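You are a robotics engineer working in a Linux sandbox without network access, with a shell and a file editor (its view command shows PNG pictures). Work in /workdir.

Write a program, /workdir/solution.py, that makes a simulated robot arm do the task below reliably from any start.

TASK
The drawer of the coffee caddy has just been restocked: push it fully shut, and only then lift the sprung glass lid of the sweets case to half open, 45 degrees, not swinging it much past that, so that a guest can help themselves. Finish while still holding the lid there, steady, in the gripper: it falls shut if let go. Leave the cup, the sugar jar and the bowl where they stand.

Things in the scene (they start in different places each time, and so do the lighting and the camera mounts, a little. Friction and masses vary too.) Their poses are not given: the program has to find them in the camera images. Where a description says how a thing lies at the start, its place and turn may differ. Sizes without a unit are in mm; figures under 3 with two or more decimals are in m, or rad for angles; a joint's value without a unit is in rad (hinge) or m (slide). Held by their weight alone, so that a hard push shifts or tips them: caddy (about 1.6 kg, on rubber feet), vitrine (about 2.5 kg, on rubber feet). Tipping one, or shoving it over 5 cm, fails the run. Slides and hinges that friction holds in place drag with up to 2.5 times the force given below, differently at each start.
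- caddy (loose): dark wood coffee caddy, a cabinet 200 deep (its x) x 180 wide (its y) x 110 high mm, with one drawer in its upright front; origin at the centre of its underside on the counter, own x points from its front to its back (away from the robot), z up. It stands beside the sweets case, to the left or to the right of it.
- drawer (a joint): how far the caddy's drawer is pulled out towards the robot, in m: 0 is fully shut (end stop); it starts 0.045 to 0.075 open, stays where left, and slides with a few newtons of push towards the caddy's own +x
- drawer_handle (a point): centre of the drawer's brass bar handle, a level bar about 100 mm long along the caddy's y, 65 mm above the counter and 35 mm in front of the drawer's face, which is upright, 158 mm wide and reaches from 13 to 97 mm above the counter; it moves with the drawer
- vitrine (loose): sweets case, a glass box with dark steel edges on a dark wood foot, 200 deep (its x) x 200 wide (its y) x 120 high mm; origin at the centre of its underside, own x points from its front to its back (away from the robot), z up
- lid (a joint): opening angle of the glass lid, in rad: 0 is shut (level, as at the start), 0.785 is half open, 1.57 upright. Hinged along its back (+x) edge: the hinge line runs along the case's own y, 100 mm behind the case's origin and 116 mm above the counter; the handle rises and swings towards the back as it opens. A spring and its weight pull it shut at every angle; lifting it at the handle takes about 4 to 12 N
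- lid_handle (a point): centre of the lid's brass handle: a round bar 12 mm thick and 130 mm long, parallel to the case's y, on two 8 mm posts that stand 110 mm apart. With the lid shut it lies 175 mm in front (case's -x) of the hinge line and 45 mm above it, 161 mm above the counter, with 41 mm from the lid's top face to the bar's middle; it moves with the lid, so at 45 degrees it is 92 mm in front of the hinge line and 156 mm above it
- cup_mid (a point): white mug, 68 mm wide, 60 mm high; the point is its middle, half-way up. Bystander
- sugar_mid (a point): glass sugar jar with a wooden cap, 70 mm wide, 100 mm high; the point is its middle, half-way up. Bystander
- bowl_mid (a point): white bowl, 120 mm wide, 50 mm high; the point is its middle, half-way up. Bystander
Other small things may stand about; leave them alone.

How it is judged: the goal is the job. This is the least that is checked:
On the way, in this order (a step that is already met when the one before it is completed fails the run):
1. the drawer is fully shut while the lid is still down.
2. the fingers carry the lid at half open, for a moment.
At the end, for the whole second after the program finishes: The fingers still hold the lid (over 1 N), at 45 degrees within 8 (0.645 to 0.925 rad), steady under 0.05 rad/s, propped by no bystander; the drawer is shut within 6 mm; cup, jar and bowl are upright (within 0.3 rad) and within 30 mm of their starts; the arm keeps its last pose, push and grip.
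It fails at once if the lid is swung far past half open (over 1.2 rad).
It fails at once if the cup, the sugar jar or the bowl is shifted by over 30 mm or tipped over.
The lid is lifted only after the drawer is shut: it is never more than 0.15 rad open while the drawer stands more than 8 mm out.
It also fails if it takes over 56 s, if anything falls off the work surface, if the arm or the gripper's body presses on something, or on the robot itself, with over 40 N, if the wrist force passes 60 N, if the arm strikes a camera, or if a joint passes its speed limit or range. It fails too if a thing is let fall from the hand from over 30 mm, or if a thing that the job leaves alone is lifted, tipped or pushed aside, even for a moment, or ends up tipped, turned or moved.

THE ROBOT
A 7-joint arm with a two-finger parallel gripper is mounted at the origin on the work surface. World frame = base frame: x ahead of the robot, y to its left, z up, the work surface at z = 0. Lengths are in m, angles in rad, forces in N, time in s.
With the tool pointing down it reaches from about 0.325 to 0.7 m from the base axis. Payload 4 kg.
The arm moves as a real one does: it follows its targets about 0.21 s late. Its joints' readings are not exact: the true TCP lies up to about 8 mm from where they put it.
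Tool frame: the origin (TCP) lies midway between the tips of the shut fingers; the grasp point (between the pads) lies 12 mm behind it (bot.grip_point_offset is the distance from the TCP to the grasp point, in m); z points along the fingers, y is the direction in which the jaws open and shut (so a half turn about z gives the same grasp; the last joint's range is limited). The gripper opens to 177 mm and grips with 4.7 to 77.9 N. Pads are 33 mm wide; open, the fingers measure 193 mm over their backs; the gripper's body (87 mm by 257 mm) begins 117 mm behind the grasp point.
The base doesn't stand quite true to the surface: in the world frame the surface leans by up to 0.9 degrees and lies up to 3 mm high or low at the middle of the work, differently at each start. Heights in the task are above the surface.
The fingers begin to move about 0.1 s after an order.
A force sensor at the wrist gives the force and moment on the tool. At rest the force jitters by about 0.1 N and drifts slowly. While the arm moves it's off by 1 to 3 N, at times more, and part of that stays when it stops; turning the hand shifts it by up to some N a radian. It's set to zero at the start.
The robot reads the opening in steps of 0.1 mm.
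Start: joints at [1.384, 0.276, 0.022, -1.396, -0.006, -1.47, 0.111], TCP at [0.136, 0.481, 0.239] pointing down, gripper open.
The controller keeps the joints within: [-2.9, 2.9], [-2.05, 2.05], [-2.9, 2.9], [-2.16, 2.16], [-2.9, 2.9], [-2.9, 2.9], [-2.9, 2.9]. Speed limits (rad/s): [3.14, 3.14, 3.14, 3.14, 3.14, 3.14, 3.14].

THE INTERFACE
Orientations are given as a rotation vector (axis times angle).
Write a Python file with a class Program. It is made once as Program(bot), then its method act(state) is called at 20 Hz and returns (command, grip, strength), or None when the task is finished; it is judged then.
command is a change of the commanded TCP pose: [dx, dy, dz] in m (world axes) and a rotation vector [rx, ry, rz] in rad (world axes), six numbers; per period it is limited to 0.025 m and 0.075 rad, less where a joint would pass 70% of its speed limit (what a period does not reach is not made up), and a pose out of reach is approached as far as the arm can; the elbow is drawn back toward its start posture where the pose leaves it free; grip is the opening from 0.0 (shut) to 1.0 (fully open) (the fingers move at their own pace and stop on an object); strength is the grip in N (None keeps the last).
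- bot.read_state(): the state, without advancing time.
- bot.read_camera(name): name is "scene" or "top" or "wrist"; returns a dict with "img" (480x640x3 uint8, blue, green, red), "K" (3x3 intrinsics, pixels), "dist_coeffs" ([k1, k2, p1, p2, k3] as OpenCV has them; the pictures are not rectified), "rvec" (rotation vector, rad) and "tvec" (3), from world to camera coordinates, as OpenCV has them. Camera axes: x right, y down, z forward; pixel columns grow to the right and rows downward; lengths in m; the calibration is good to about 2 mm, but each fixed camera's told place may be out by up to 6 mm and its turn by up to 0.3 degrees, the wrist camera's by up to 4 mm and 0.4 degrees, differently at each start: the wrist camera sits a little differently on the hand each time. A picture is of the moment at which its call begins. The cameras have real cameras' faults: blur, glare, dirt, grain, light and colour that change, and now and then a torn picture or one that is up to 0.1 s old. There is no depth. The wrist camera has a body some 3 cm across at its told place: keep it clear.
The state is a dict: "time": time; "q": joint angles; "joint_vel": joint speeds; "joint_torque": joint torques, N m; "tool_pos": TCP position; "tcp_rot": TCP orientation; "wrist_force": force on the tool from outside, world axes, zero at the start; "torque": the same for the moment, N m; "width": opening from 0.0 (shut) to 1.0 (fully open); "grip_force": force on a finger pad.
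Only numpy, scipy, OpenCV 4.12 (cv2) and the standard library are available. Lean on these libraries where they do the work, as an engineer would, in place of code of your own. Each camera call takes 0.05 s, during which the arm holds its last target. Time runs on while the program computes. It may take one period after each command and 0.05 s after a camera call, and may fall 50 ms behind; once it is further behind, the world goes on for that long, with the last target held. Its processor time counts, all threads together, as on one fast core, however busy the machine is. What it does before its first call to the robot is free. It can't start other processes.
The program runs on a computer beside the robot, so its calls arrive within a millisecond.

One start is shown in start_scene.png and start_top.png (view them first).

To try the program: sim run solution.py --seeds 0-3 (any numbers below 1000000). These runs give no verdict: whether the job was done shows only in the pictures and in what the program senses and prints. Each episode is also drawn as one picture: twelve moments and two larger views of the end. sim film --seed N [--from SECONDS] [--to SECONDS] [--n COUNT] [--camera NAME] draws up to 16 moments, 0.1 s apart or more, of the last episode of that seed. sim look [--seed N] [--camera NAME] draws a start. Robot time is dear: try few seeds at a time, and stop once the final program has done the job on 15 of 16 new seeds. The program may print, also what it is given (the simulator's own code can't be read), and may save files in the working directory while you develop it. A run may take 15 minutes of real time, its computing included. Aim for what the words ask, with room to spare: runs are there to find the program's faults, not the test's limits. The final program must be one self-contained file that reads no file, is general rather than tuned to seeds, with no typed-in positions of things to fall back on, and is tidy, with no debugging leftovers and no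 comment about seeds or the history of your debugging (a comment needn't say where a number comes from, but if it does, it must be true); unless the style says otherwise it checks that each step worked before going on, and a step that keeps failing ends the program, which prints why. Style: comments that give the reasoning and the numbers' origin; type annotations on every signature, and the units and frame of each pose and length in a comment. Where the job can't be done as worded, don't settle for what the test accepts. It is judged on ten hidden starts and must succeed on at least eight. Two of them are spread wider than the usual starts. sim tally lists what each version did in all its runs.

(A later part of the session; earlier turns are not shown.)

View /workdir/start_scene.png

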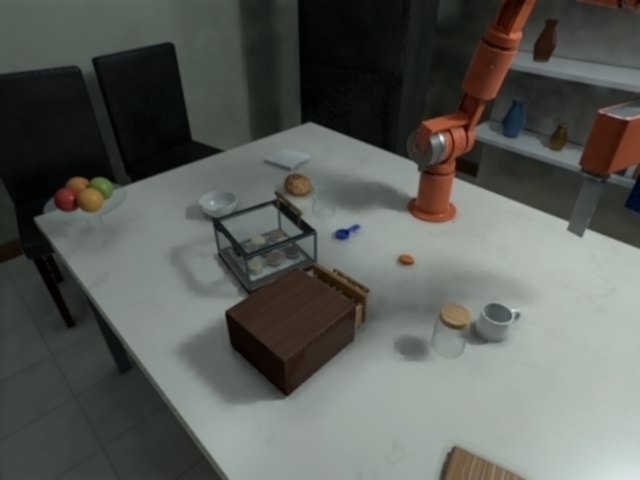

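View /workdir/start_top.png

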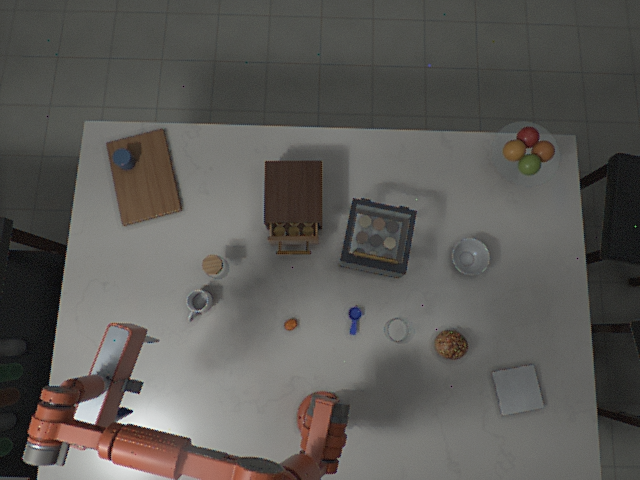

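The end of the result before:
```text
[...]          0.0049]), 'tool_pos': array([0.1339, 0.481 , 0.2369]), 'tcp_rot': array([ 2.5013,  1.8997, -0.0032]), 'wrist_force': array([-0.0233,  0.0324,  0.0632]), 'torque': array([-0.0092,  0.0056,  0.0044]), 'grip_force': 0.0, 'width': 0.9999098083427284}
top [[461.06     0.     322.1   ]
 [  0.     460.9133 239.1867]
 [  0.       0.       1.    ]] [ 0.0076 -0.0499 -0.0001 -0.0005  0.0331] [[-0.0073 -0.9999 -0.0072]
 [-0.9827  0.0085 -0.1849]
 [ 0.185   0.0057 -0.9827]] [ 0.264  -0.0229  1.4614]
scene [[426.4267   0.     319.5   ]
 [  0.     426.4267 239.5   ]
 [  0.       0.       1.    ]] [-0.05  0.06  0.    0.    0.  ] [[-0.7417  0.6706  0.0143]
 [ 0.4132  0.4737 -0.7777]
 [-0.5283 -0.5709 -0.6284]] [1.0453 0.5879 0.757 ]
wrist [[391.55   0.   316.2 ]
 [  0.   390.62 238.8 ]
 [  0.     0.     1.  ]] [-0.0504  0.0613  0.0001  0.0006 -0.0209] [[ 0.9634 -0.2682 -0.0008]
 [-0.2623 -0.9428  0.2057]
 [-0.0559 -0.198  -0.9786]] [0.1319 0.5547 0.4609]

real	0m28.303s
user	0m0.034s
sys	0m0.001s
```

```bash
cd /workdir; cd data; i=0; for k in 15673429694 15813123574 15777530349 15419815213 22070927110 22221862138 22319156128 22556259447 28832663507 29060146689 29295674128 29047376440 36261064750 36486978371 36681350501 37125618118; do mv c17992216$k.pkl s$i.pkl; i=$((i+1)); done; cd ..; python3 -c "
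import pickle,numpy as np,cv2
D=[pickle.load(open(f'data/s{i}.pkl','rb')) for i in range(16)]
cv2.imwrite('m.png',np.vstack([np.hstack([cv2.resize(d['top'][0]['img'][130:310,200:460],None,fx=2,fy=2,interpolation=cv2.INTER_CUBIC) for d in D[r*4:r*4+4]]) for r in range(4)]))
cv2.imwrite('m2.png',np.vstack([np.hstack([cv2.resize(d['scene'][0]['img'][150:420,130:470],None,fx=1.5,fy=1.5,interpolation=cv2.INTER_CUBIC) for d in D[r*4:r*4+4]]) for r in range(4)]))
"
```

View /workdir/m.png

View /workdir/m2.png

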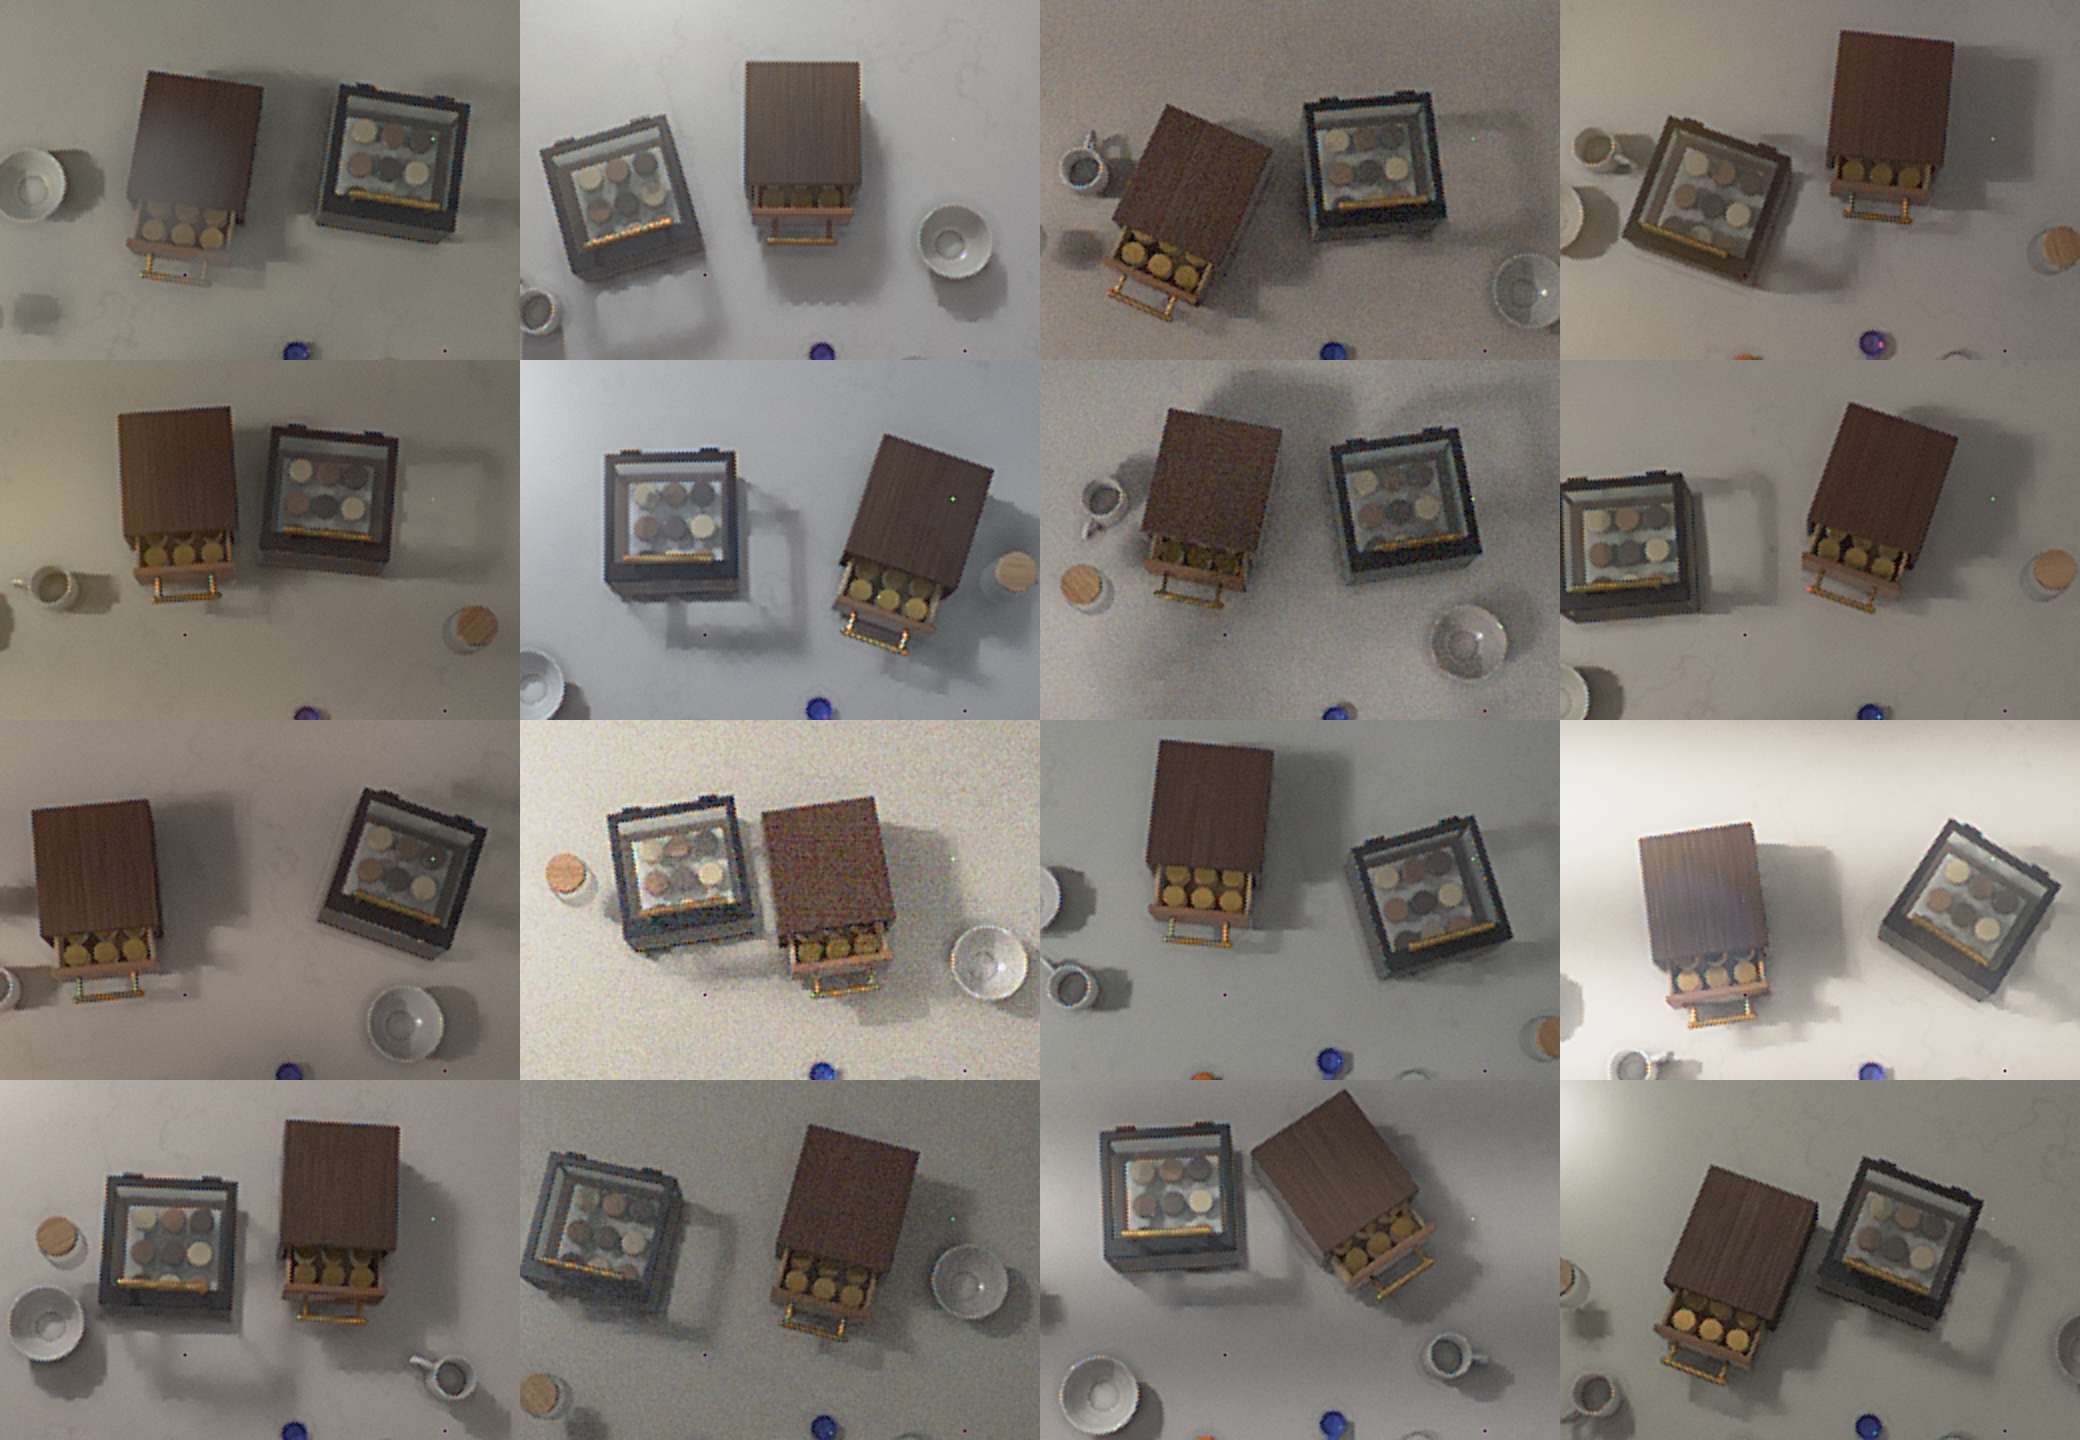

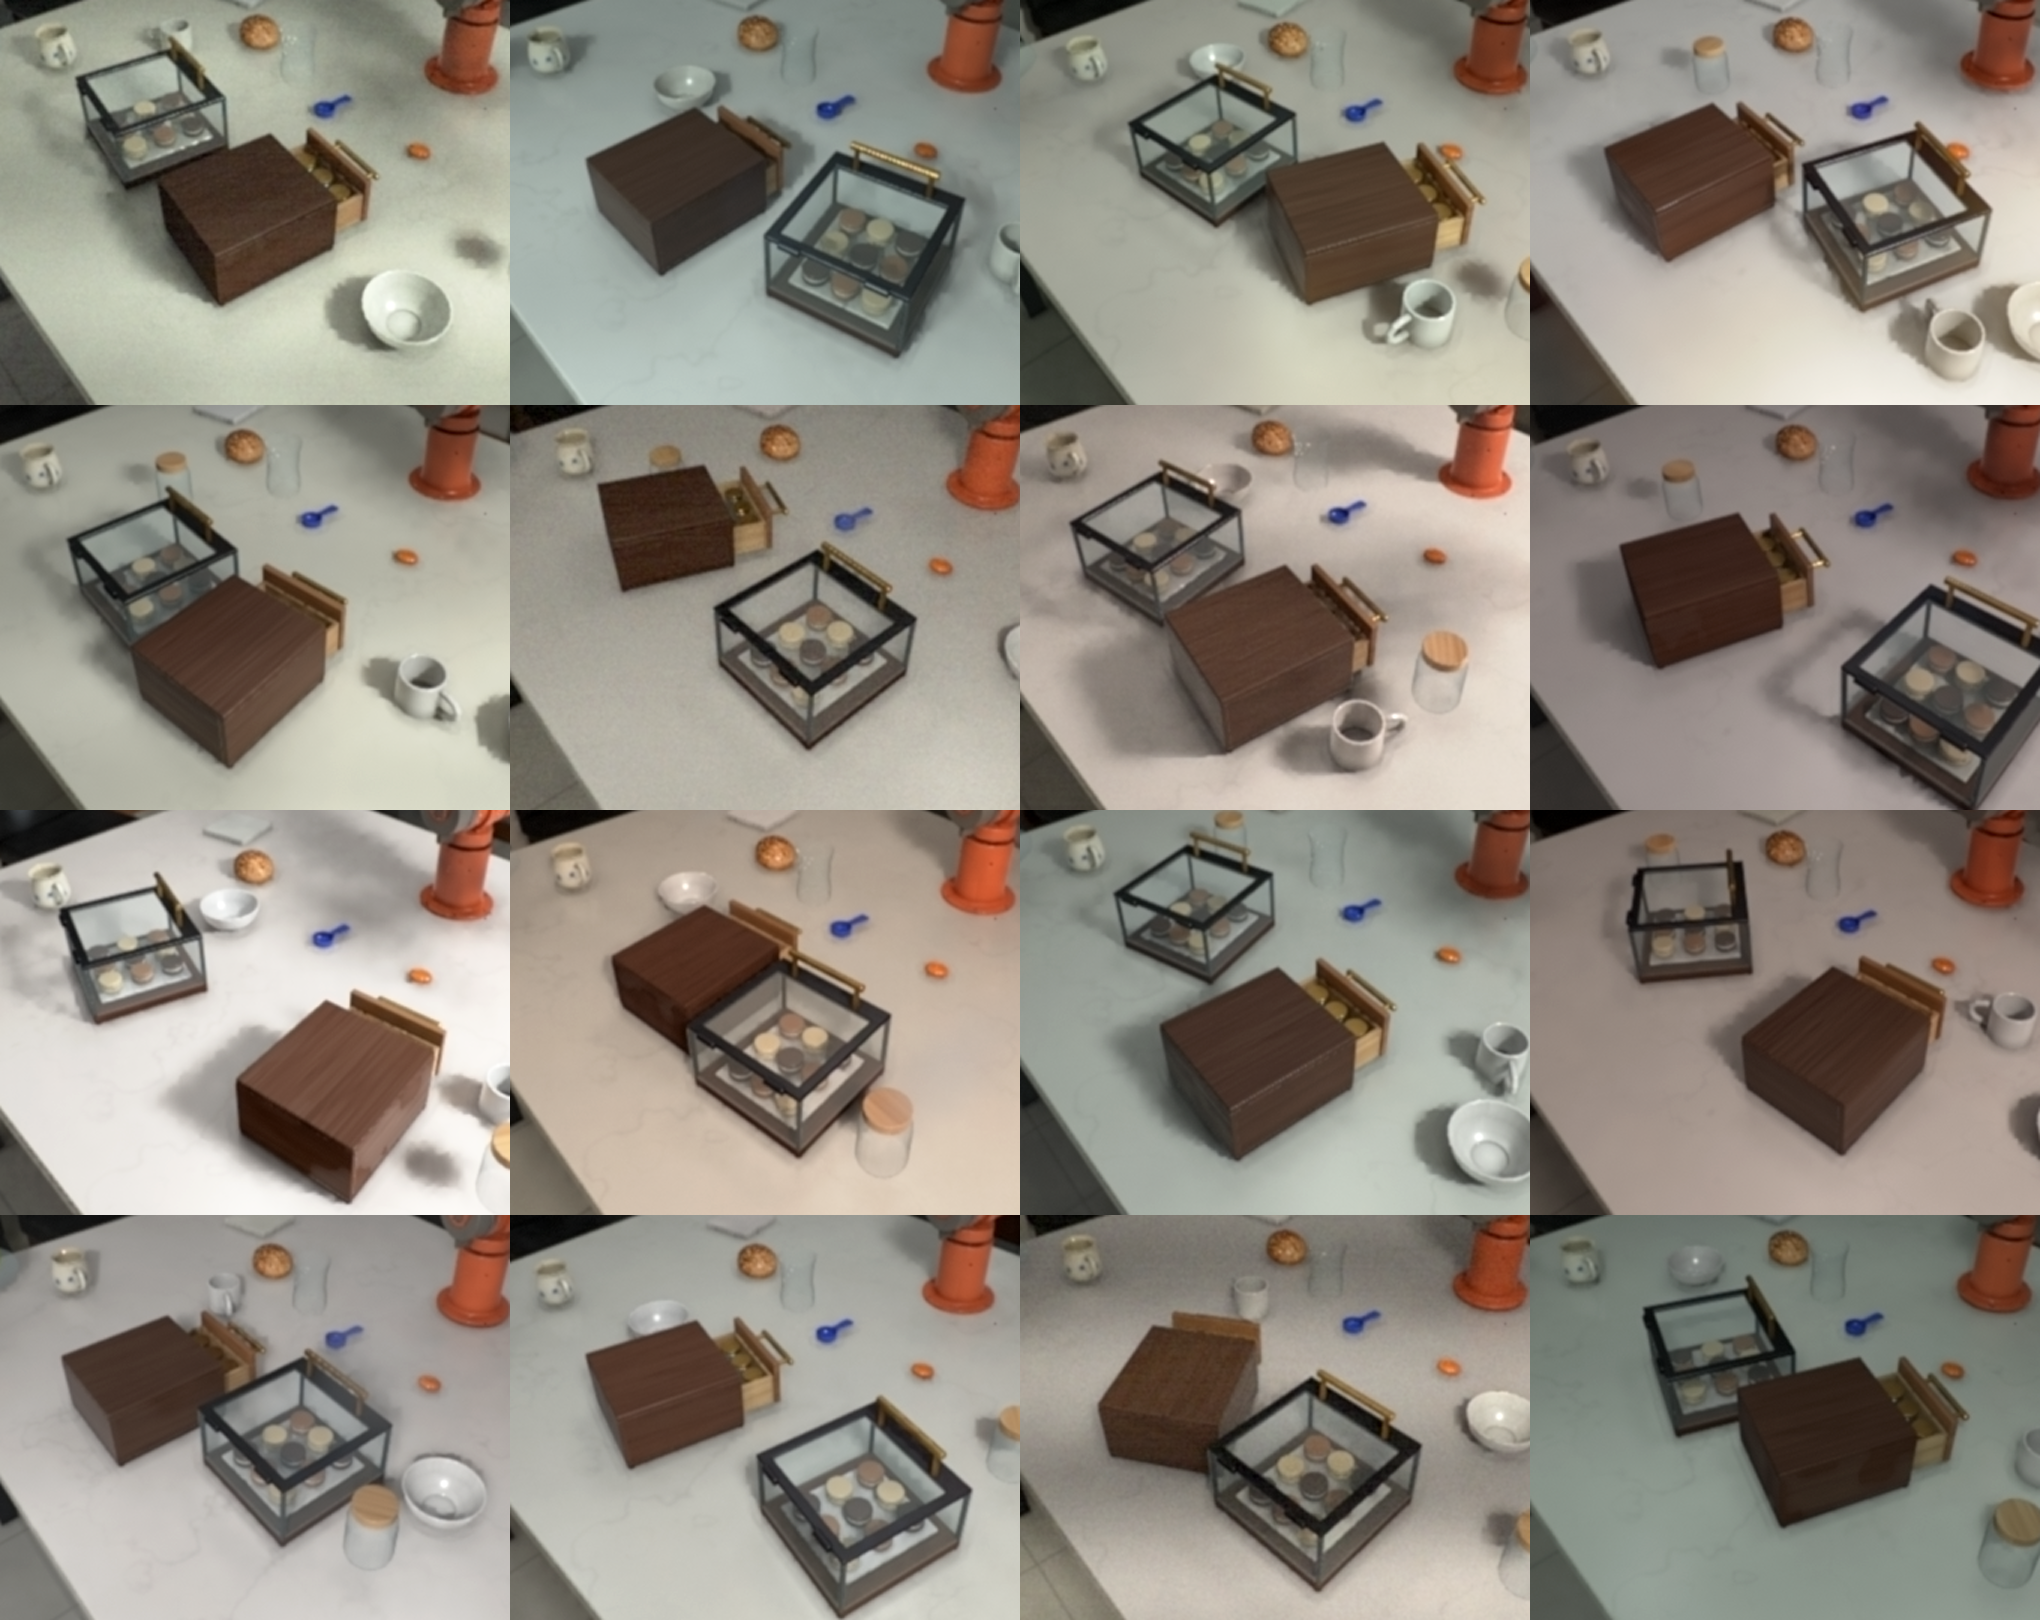

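```bash
cd /workdir; cat > survey.py <<'E'
import numpy as np, pickle, time
from scipy.spatial.transform import Rotation as Rot
def down(yaw): return Rot.from_euler('z',yaw)*Rot.from_euler('x',np.pi)
class Program:
    def __init__(s,bot):
        s.bot=bot; s.g=s.run(); s.log=[]; s.grip=1.0; s.shots=[]
    def act(s,st):
        s.st=st; s.log.append(st)
        try: c=next(s.g)
        except StopIteration:
            pickle.dump((s.log,s.shots),open('data/survey.pkl','wb')); return None
        return c,s.grip,None
    def move(s,p,R,T):
        p0,R0=s.p,s.R; w=(R*R0.inv()).as_rotvec(); n=int(T*20); u0=0
        for i in range(1,n+1):
            t=i/n;u=t*t*(3-2*t)
            yield np.r_[(np.array(p)-p0)*(u-u0),w*(u-u0)]; u0=u
        s.p,s.R=np.array(p),R
        for i in range(10): yield np.zeros(6)
        print(np.round(p,3),np.round(s.st['tool_pos'],4),np.round(s.st['q'],2),np.round(s.st['wrist_force'],1),np.round((Rot.from_rotvec(s.st['tcp_rot'])*R.inv()).as_rotvec(),3))
        s.shots.append({n:s.bot.read_camera(n) for n in('wrist','scene')}|{'state':s.st})
    def run(s):
        s.p=np.array(s.st['tool_pos']);s.R=Rot.from_rotvec(s.st['tcp_rot'])
        yield from s.move([.36,.3,.27],down(.6),1.5)
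        yield from s.move([.52,.12,.25],down(0),1.5)
        s.grip=0
        yield from s.move([.46,.12,.22],down(0),1)
        s.grip=.4
        yield from s.move([.53,-.19,.25],down(-.15),1.5)
        yield from s.move([.53,-.19,.25],down(1.42),2)
        yield from s.move([.66,-.19,.3],down(1.42)*Rot.from_euler('x',.0),1.5)
        yield from s.move([.53,0,.3],Rot.from_euler('y',-.3)*down(1.0),1.5)
E
sim run survey.py --seeds 0 ; python3 -c "
import pickle,numpy as np,cv2
l,S=pickle.load(open('data/survey.pkl','rb'))
cv2.imwrite('m.png',np.vstack([np.hstack([S[i]['wrist']['img'] for i in (1,2,3)]),np.hstack([S[i]['wrist']['img'] for i in (4,5,6)]),np.hstack([S[i]['scene']['img'] for i in (2,4,5)])]))"
```

View /workdir/m.png

```text
seed 0: ran (16.0 s)
  peaks (forces smoothed over 0.04 s; joint_speed as a share of its limit): {'wrist_N': 1.11, 'joint_speed': 0.42}
  printed:
    [0.36 0.3  0.27] [0.3618 0.3008 0.2711] [ 0.94  0.24 -0.18 -1.37  0.04 -1.54  0.17] [ 3.  -1.5 -0.3] [ 0.001 -0.001 -0.004]
    [0.52 0.12 0.25] [0.5226 0.1214 0.2506] [ 0.45  0.4  -0.18 -1.21  0.07 -1.54  0.28] [ 3.8 -4.3 -0.1] [-0.001 -0.001 -0.003]
    [0.46 0.12 0.22] [0.4621 0.1207 0.2216] [ 0.46  0.26 -0.12 -1.48  0.03 -1.41  0.34] [ 3.9 -4.5 -0.2] [-0.001 -0.002 -0.003]
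    [ 0.53 -0.19  0.25] [ 0.5328 -0.189   0.2515] [-0.19  0.45 -0.1  -1.13  0.05 -1.57 -0.13] [ 4.1 -4.6 -0.1] [-0.001 -0.002 -0.001]
    [ 0.53 -0.19  0.25] [ 0.5314 -0.1905  0.2515] [-0.37  0.4   0.18 -1.18 -0.07 -1.57 -1.61] [-0.7  0.3 -0. ] [ 0.001  0.001 -0.005]
    [ 0.66 -0.19  0.3 ] [ 0.6629 -0.1886  0.3015] [-0.25  0.88  0.4  -0.18 -0.35 -2.1  -1.58] [-0.4  0.5 -0.2] [ 0.002 -0.002 -0.001]
    [0.53 0.   0.3 ] [ 5.323e-01 -3.000e-04  3.015e-01] [ 0.04  0.07  0.1  -1.53 -0.05 -1.25 -0.85] [ 1.3 -0.5  0.6] [ 0.003 -0.001 -0.005]
seed 0 drawn, picture: /workdir/pics/film_17_0.png
1 run
```

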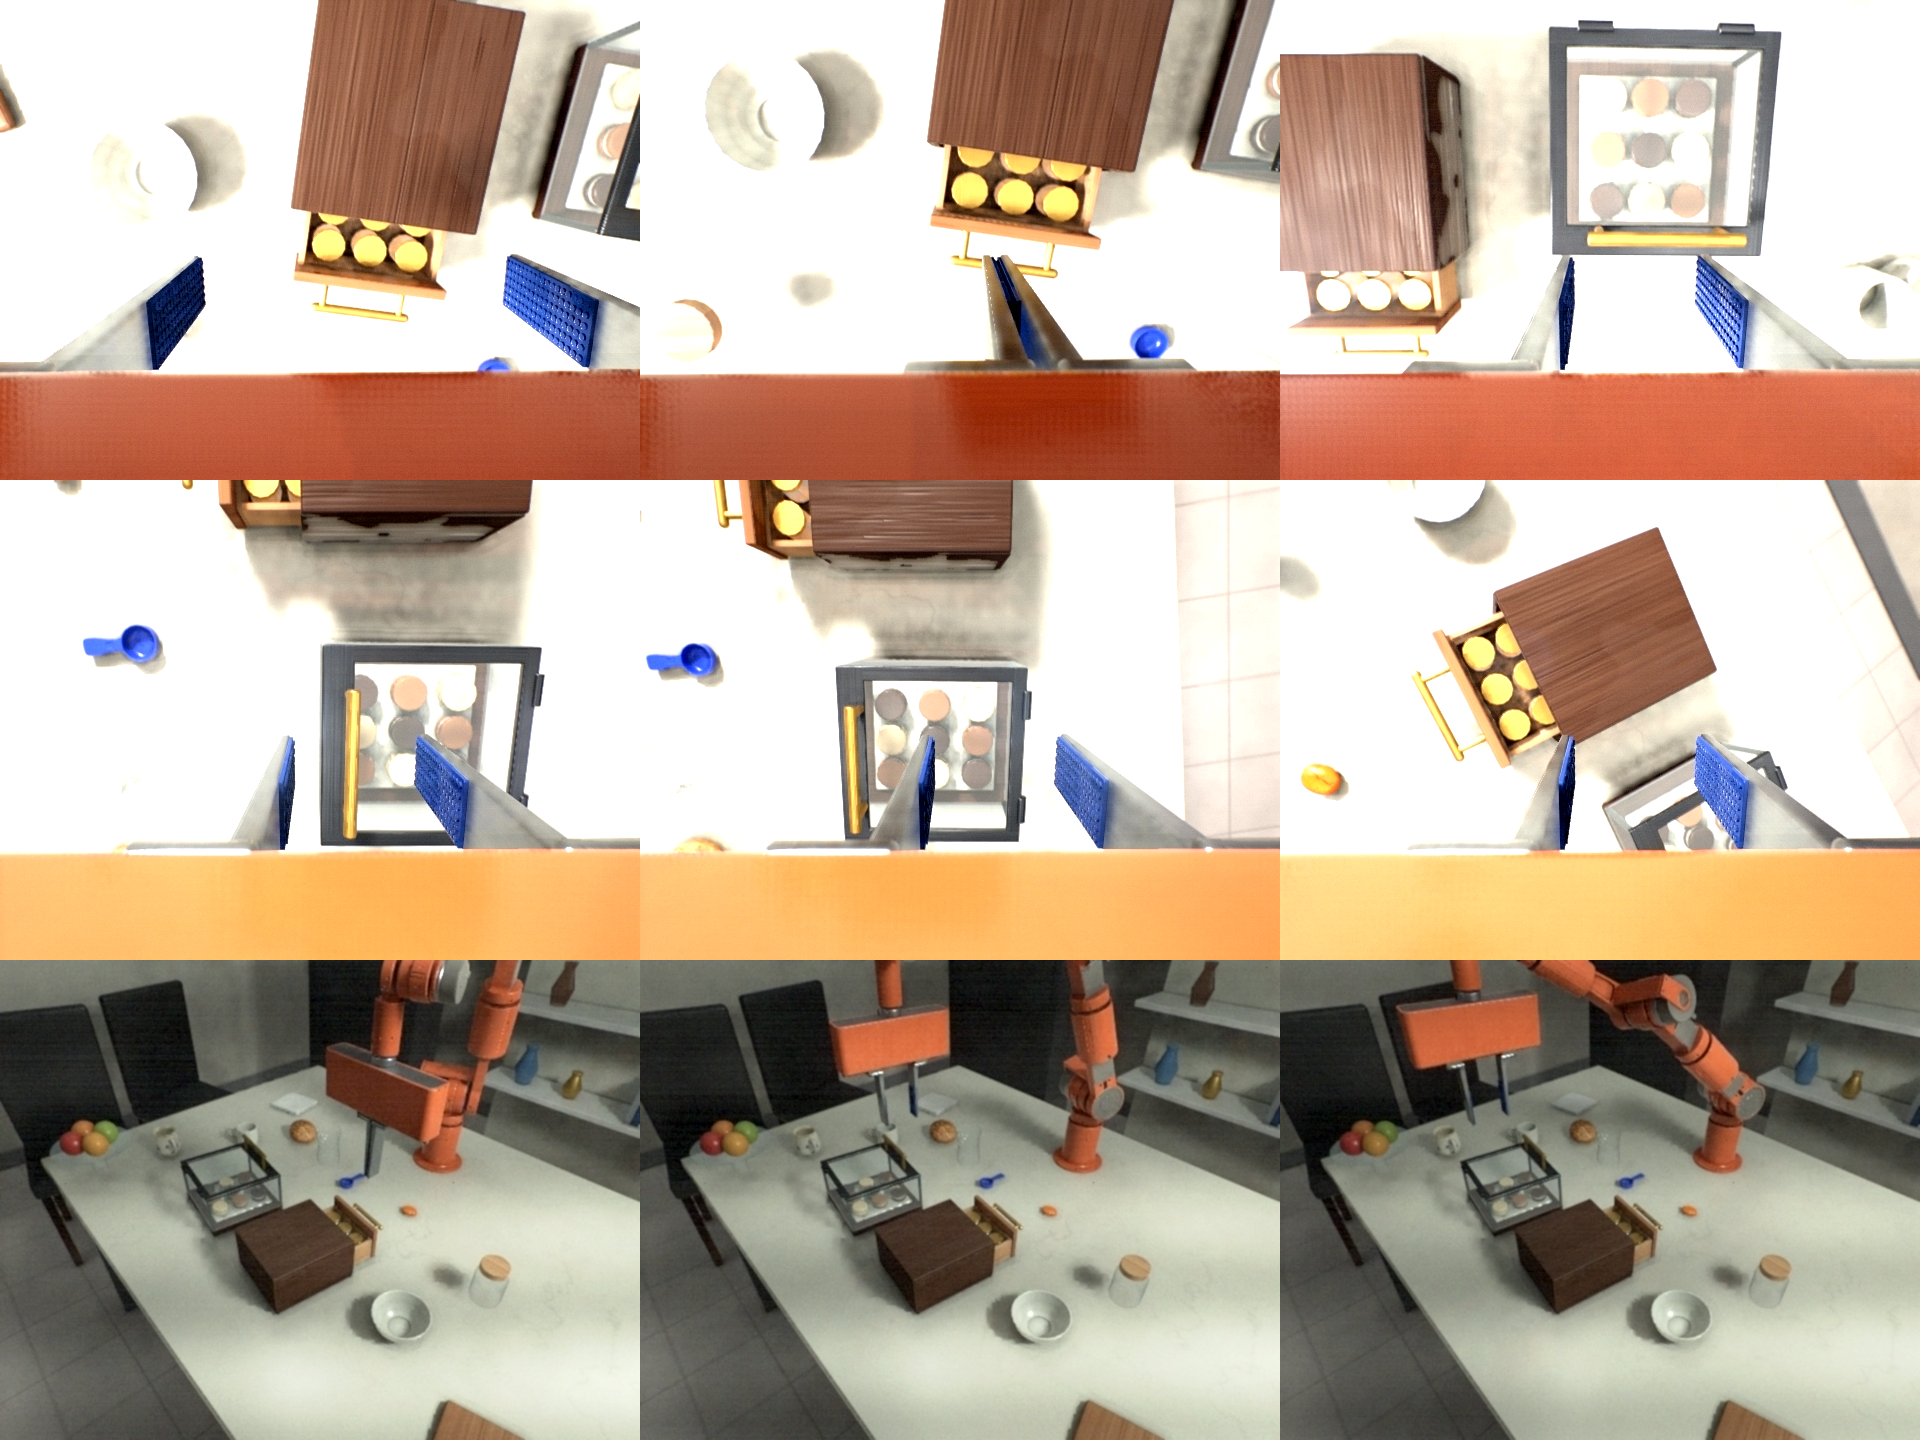

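```bash
cd /workdir; cat > kin.py <<'E'
import pickle,numpy as np,cv2
from scipy.spatial.transform import Rotation as Rot
from scipy.optimize import least_squares
import itertools
np.set_printoptions(precision=4,suppress=True)
l,S=pickle.load(open('data/survey.pkl','rb'))
l=l[::6]
def fk(q,L,sg):
    R=Rot.identity();p=np.zeros(3)
    for i,ax in enumerate('zyzyzyz'):
        if i in(1,3,5): p=p+R.apply([0,0,L[i//2]])
        R=R*Rot.from_euler(ax,q[i]*sg[i])
    return p+R.apply([0,0,L[3]]),R
for sg in [(1,1,1,-1,1,-1,1)]:
    r=least_squares(lambda L:np.concatenate([fk(s['q'],L,sg)[0]-s['tool_pos'] for s in l]),[.3,.3,.3,.3])
    print(r.x,np.abs(r.fun).max())
    for s in l[::10]: print((fk(s['q'],r.x,sg)[1].inv()*Rot.from_rotvec(s['tcp_rot'])).as_rotvec())
for s in S:
    c=s['wrist'];R=cv2.Rodrigues(np.array(c['rvec']))[0];T=Rot.from_rotvec(s['state']['tcp_rot'])
    print(T.inv().apply(-R.T@c['tvec']-s['state']['tool_pos']),(T.inv()*Rot.from_matrix(R.T)).as_rotvec())
def rect(c,cx,cy,yaw,z,res=.0004,n=900):
    u=(np.arange(n)-n/2)*res
    X,Y=np.meshgrid(-u,-u,indexing='ij')
    P=np.stack([cx+np.cos(yaw)*X-np.sin(yaw)*Y,cy+np.sin(yaw)*X+np.cos(yaw)*Y,X*0+z],-1).reshape(-1,3)
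    uv=cv2.projectPoints(P,np.array(c['rvec']),np.array(c['tvec']),np.array(c['K']),np.array(c['dist_coeffs']))[0].reshape(n,n,2).astype('f4')
    return cv2.remap(c['img'],uv[...,0],uv[...,1],cv2.INTER_CUBIC)
cv2.imwrite('m.png',np.hstack([rect(S[1]['wrist'],.58,.085,-.15,.11),rect(S[3]['wrist'],.62,-.2,-.17,.12)]))
E
python3 kin.py
```

View /workdir/m.png

```text
[0.2821 0.4896 0.3578 0.4756] 0.05804027765243884
[ 0.     -0.     -3.1416]
[ 0.     -0.      3.1416]
[ 0.     -0.      3.1416]
[-0.     -0.      3.1416]
[-0.     -0.      3.1416]
[ 0.07   -0.0218 -0.2241] [-0.1611 -0.1612  1.5646]
[ 0.07   -0.0218 -0.2241] [-0.1611 -0.1612  1.5646]
[ 0.07   -0.0218 -0.2241] [-0.1611 -0.1612  1.5646]
[ 0.07   -0.0218 -0.2241] [-0.1611 -0.1612  1.5646]
[ 0.07   -0.0218 -0.2241] [-0.1611 -0.1612  1.5646]
[ 0.07   -0.0218 -0.2241] [-0.1611 -0.1612  1.5646]
[ 0.07   -0.0218 -0.2241] [-0.1611 -0.1611  1.5646]
```

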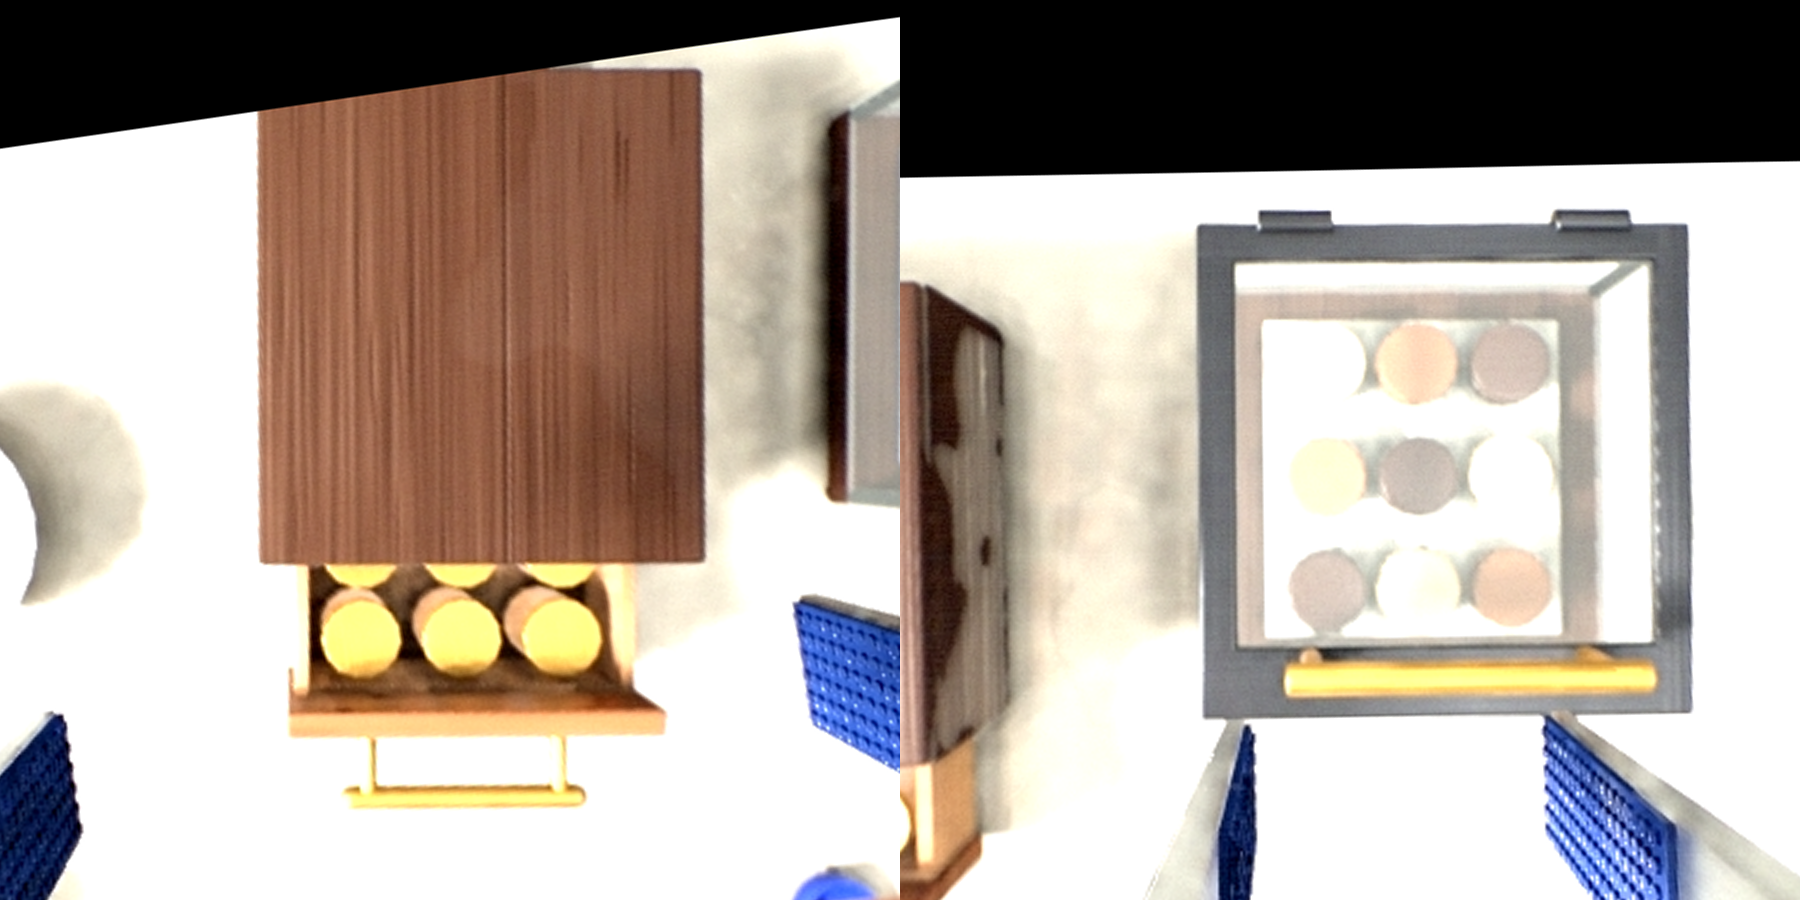

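```bash
cd /workdir; cat > kin.py <<'E'
import pickle,numpy as np,cv2
from scipy.spatial.transform import Rotation as Rot
from scipy.optimize import least_squares
np.set_printoptions(precision=4,suppress=True)
sg=(1,1,1,-1,1,-1,1)
def fk(q,L):
    L=np.reshape(L,(8,3));R=Rot.identity();p=np.zeros(3)
    for i,ax in enumerate('zyzyzyz'):
        p=p+R.apply(L[i])
        R=R*Rot.from_euler(ax,q[i]*sg[i])
    return p+R.apply(L[7]),R*Rot.from_euler('z',np.pi)
if __name__=='__main__':
  l,S=pickle.load(open('data/survey.pkl','rb'));l=l[::6]
  r=least_squares(lambda L:np.concatenate([fk(s['q'],L)[0]-s['tool_pos'] for s in l]+[1e-4*L]),np.zeros(24))
  print(r.x.reshape(8,3),np.abs(r.fun).max());np.save('data/L.npy',r.x)
E
python3 kin.py
cat > vis.py <<'E'
import numpy as np, cv2
from scipy.optimize import least_squares
from scipy.ndimage import map_coordinates
from scipy.spatial.transform import Rotation as Rot

class View:
    def __init__(s,shots):
        c=shots[0]
        s.K=np.array(c['K'],float); s.dist=np.array(c['dist_coeffs'],float)
        s.rvec=np.array(c['rvec'],float); s.tvec=np.array(c['tvec'],float)
        s.R=cv2.Rodrigues(s.rvec)[0]
        s.eye=-s.R.T@s.tvec
        s.img=np.median([x['img'] for x in shots],axis=0).astype('f4')
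    def project(s,P):
        c=P@s.R.T+s.tvec
        x,y=c[...,0]/c[...,2],c[...,1]/c[...,2]
        k1,k2,p1,p2,k3=s.dist; r=x*x+y*y; g=1+r*(k1+r*(k2+r*k3))
        return np.stack([s.K[0,0]*(x*g+2*p1*x*y+p2*(r+2*x*x))+s.K[0,2],s.K[1,1]*(y*g+p1*(r+2*y*y)+2*p2*x*y)+s.K[1,2]],-1)
E
python3 -c "
from vis import *;import pickle
ims=[]
for i in (0,9,11,13):
  d=pickle.load(open(f'data/s{i}.pkl','rb'));v=View(d['top'])
  X,Y=np.meshgrid(np.arange(.9,.2,-.0015),np.arange(.5,-.5,-.0015),indexing='ij')
  uv=v.project(np.stack([X,Y,X*0+.115],-1)).astype('f4')
  im=cv2.remap(cv2.GaussianBlur(v.img,(0,0),.7),uv[...,0],uv[...,1],1)
  l=np.log(im+8); 
  ims.append(np.hstack([im,cv2.cvtColor(np.clip(60+200*(l[...,2]-l[...,0]),0,255),8),cv2.cvtColor(np.clip(100+400*(l[...,1]-l[...,0]),0,255),8)]))
cv2.imwrite('m.png',np.vstack(ims))"
```

View /workdir/m.png

```text
[[ 0.     -0.      0.117 ]
 [ 0.      0.0328  0.117 ]
 [-0.      0.0328  0.2243]
 [ 0.     -0.0329  0.2243]
 [-0.     -0.0329  0.1876]
 [ 0.     -0.0263  0.1876]
 [-0.     -0.0263  0.1944]
 [-0.      0.      0.1944]] 2.242899702249925e-05
[ WARN:0@0.504] global loadsave.cpp:1063 imwrite_ Unsupported depth image for selected encoder is fallbacked to CV_8U.
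```

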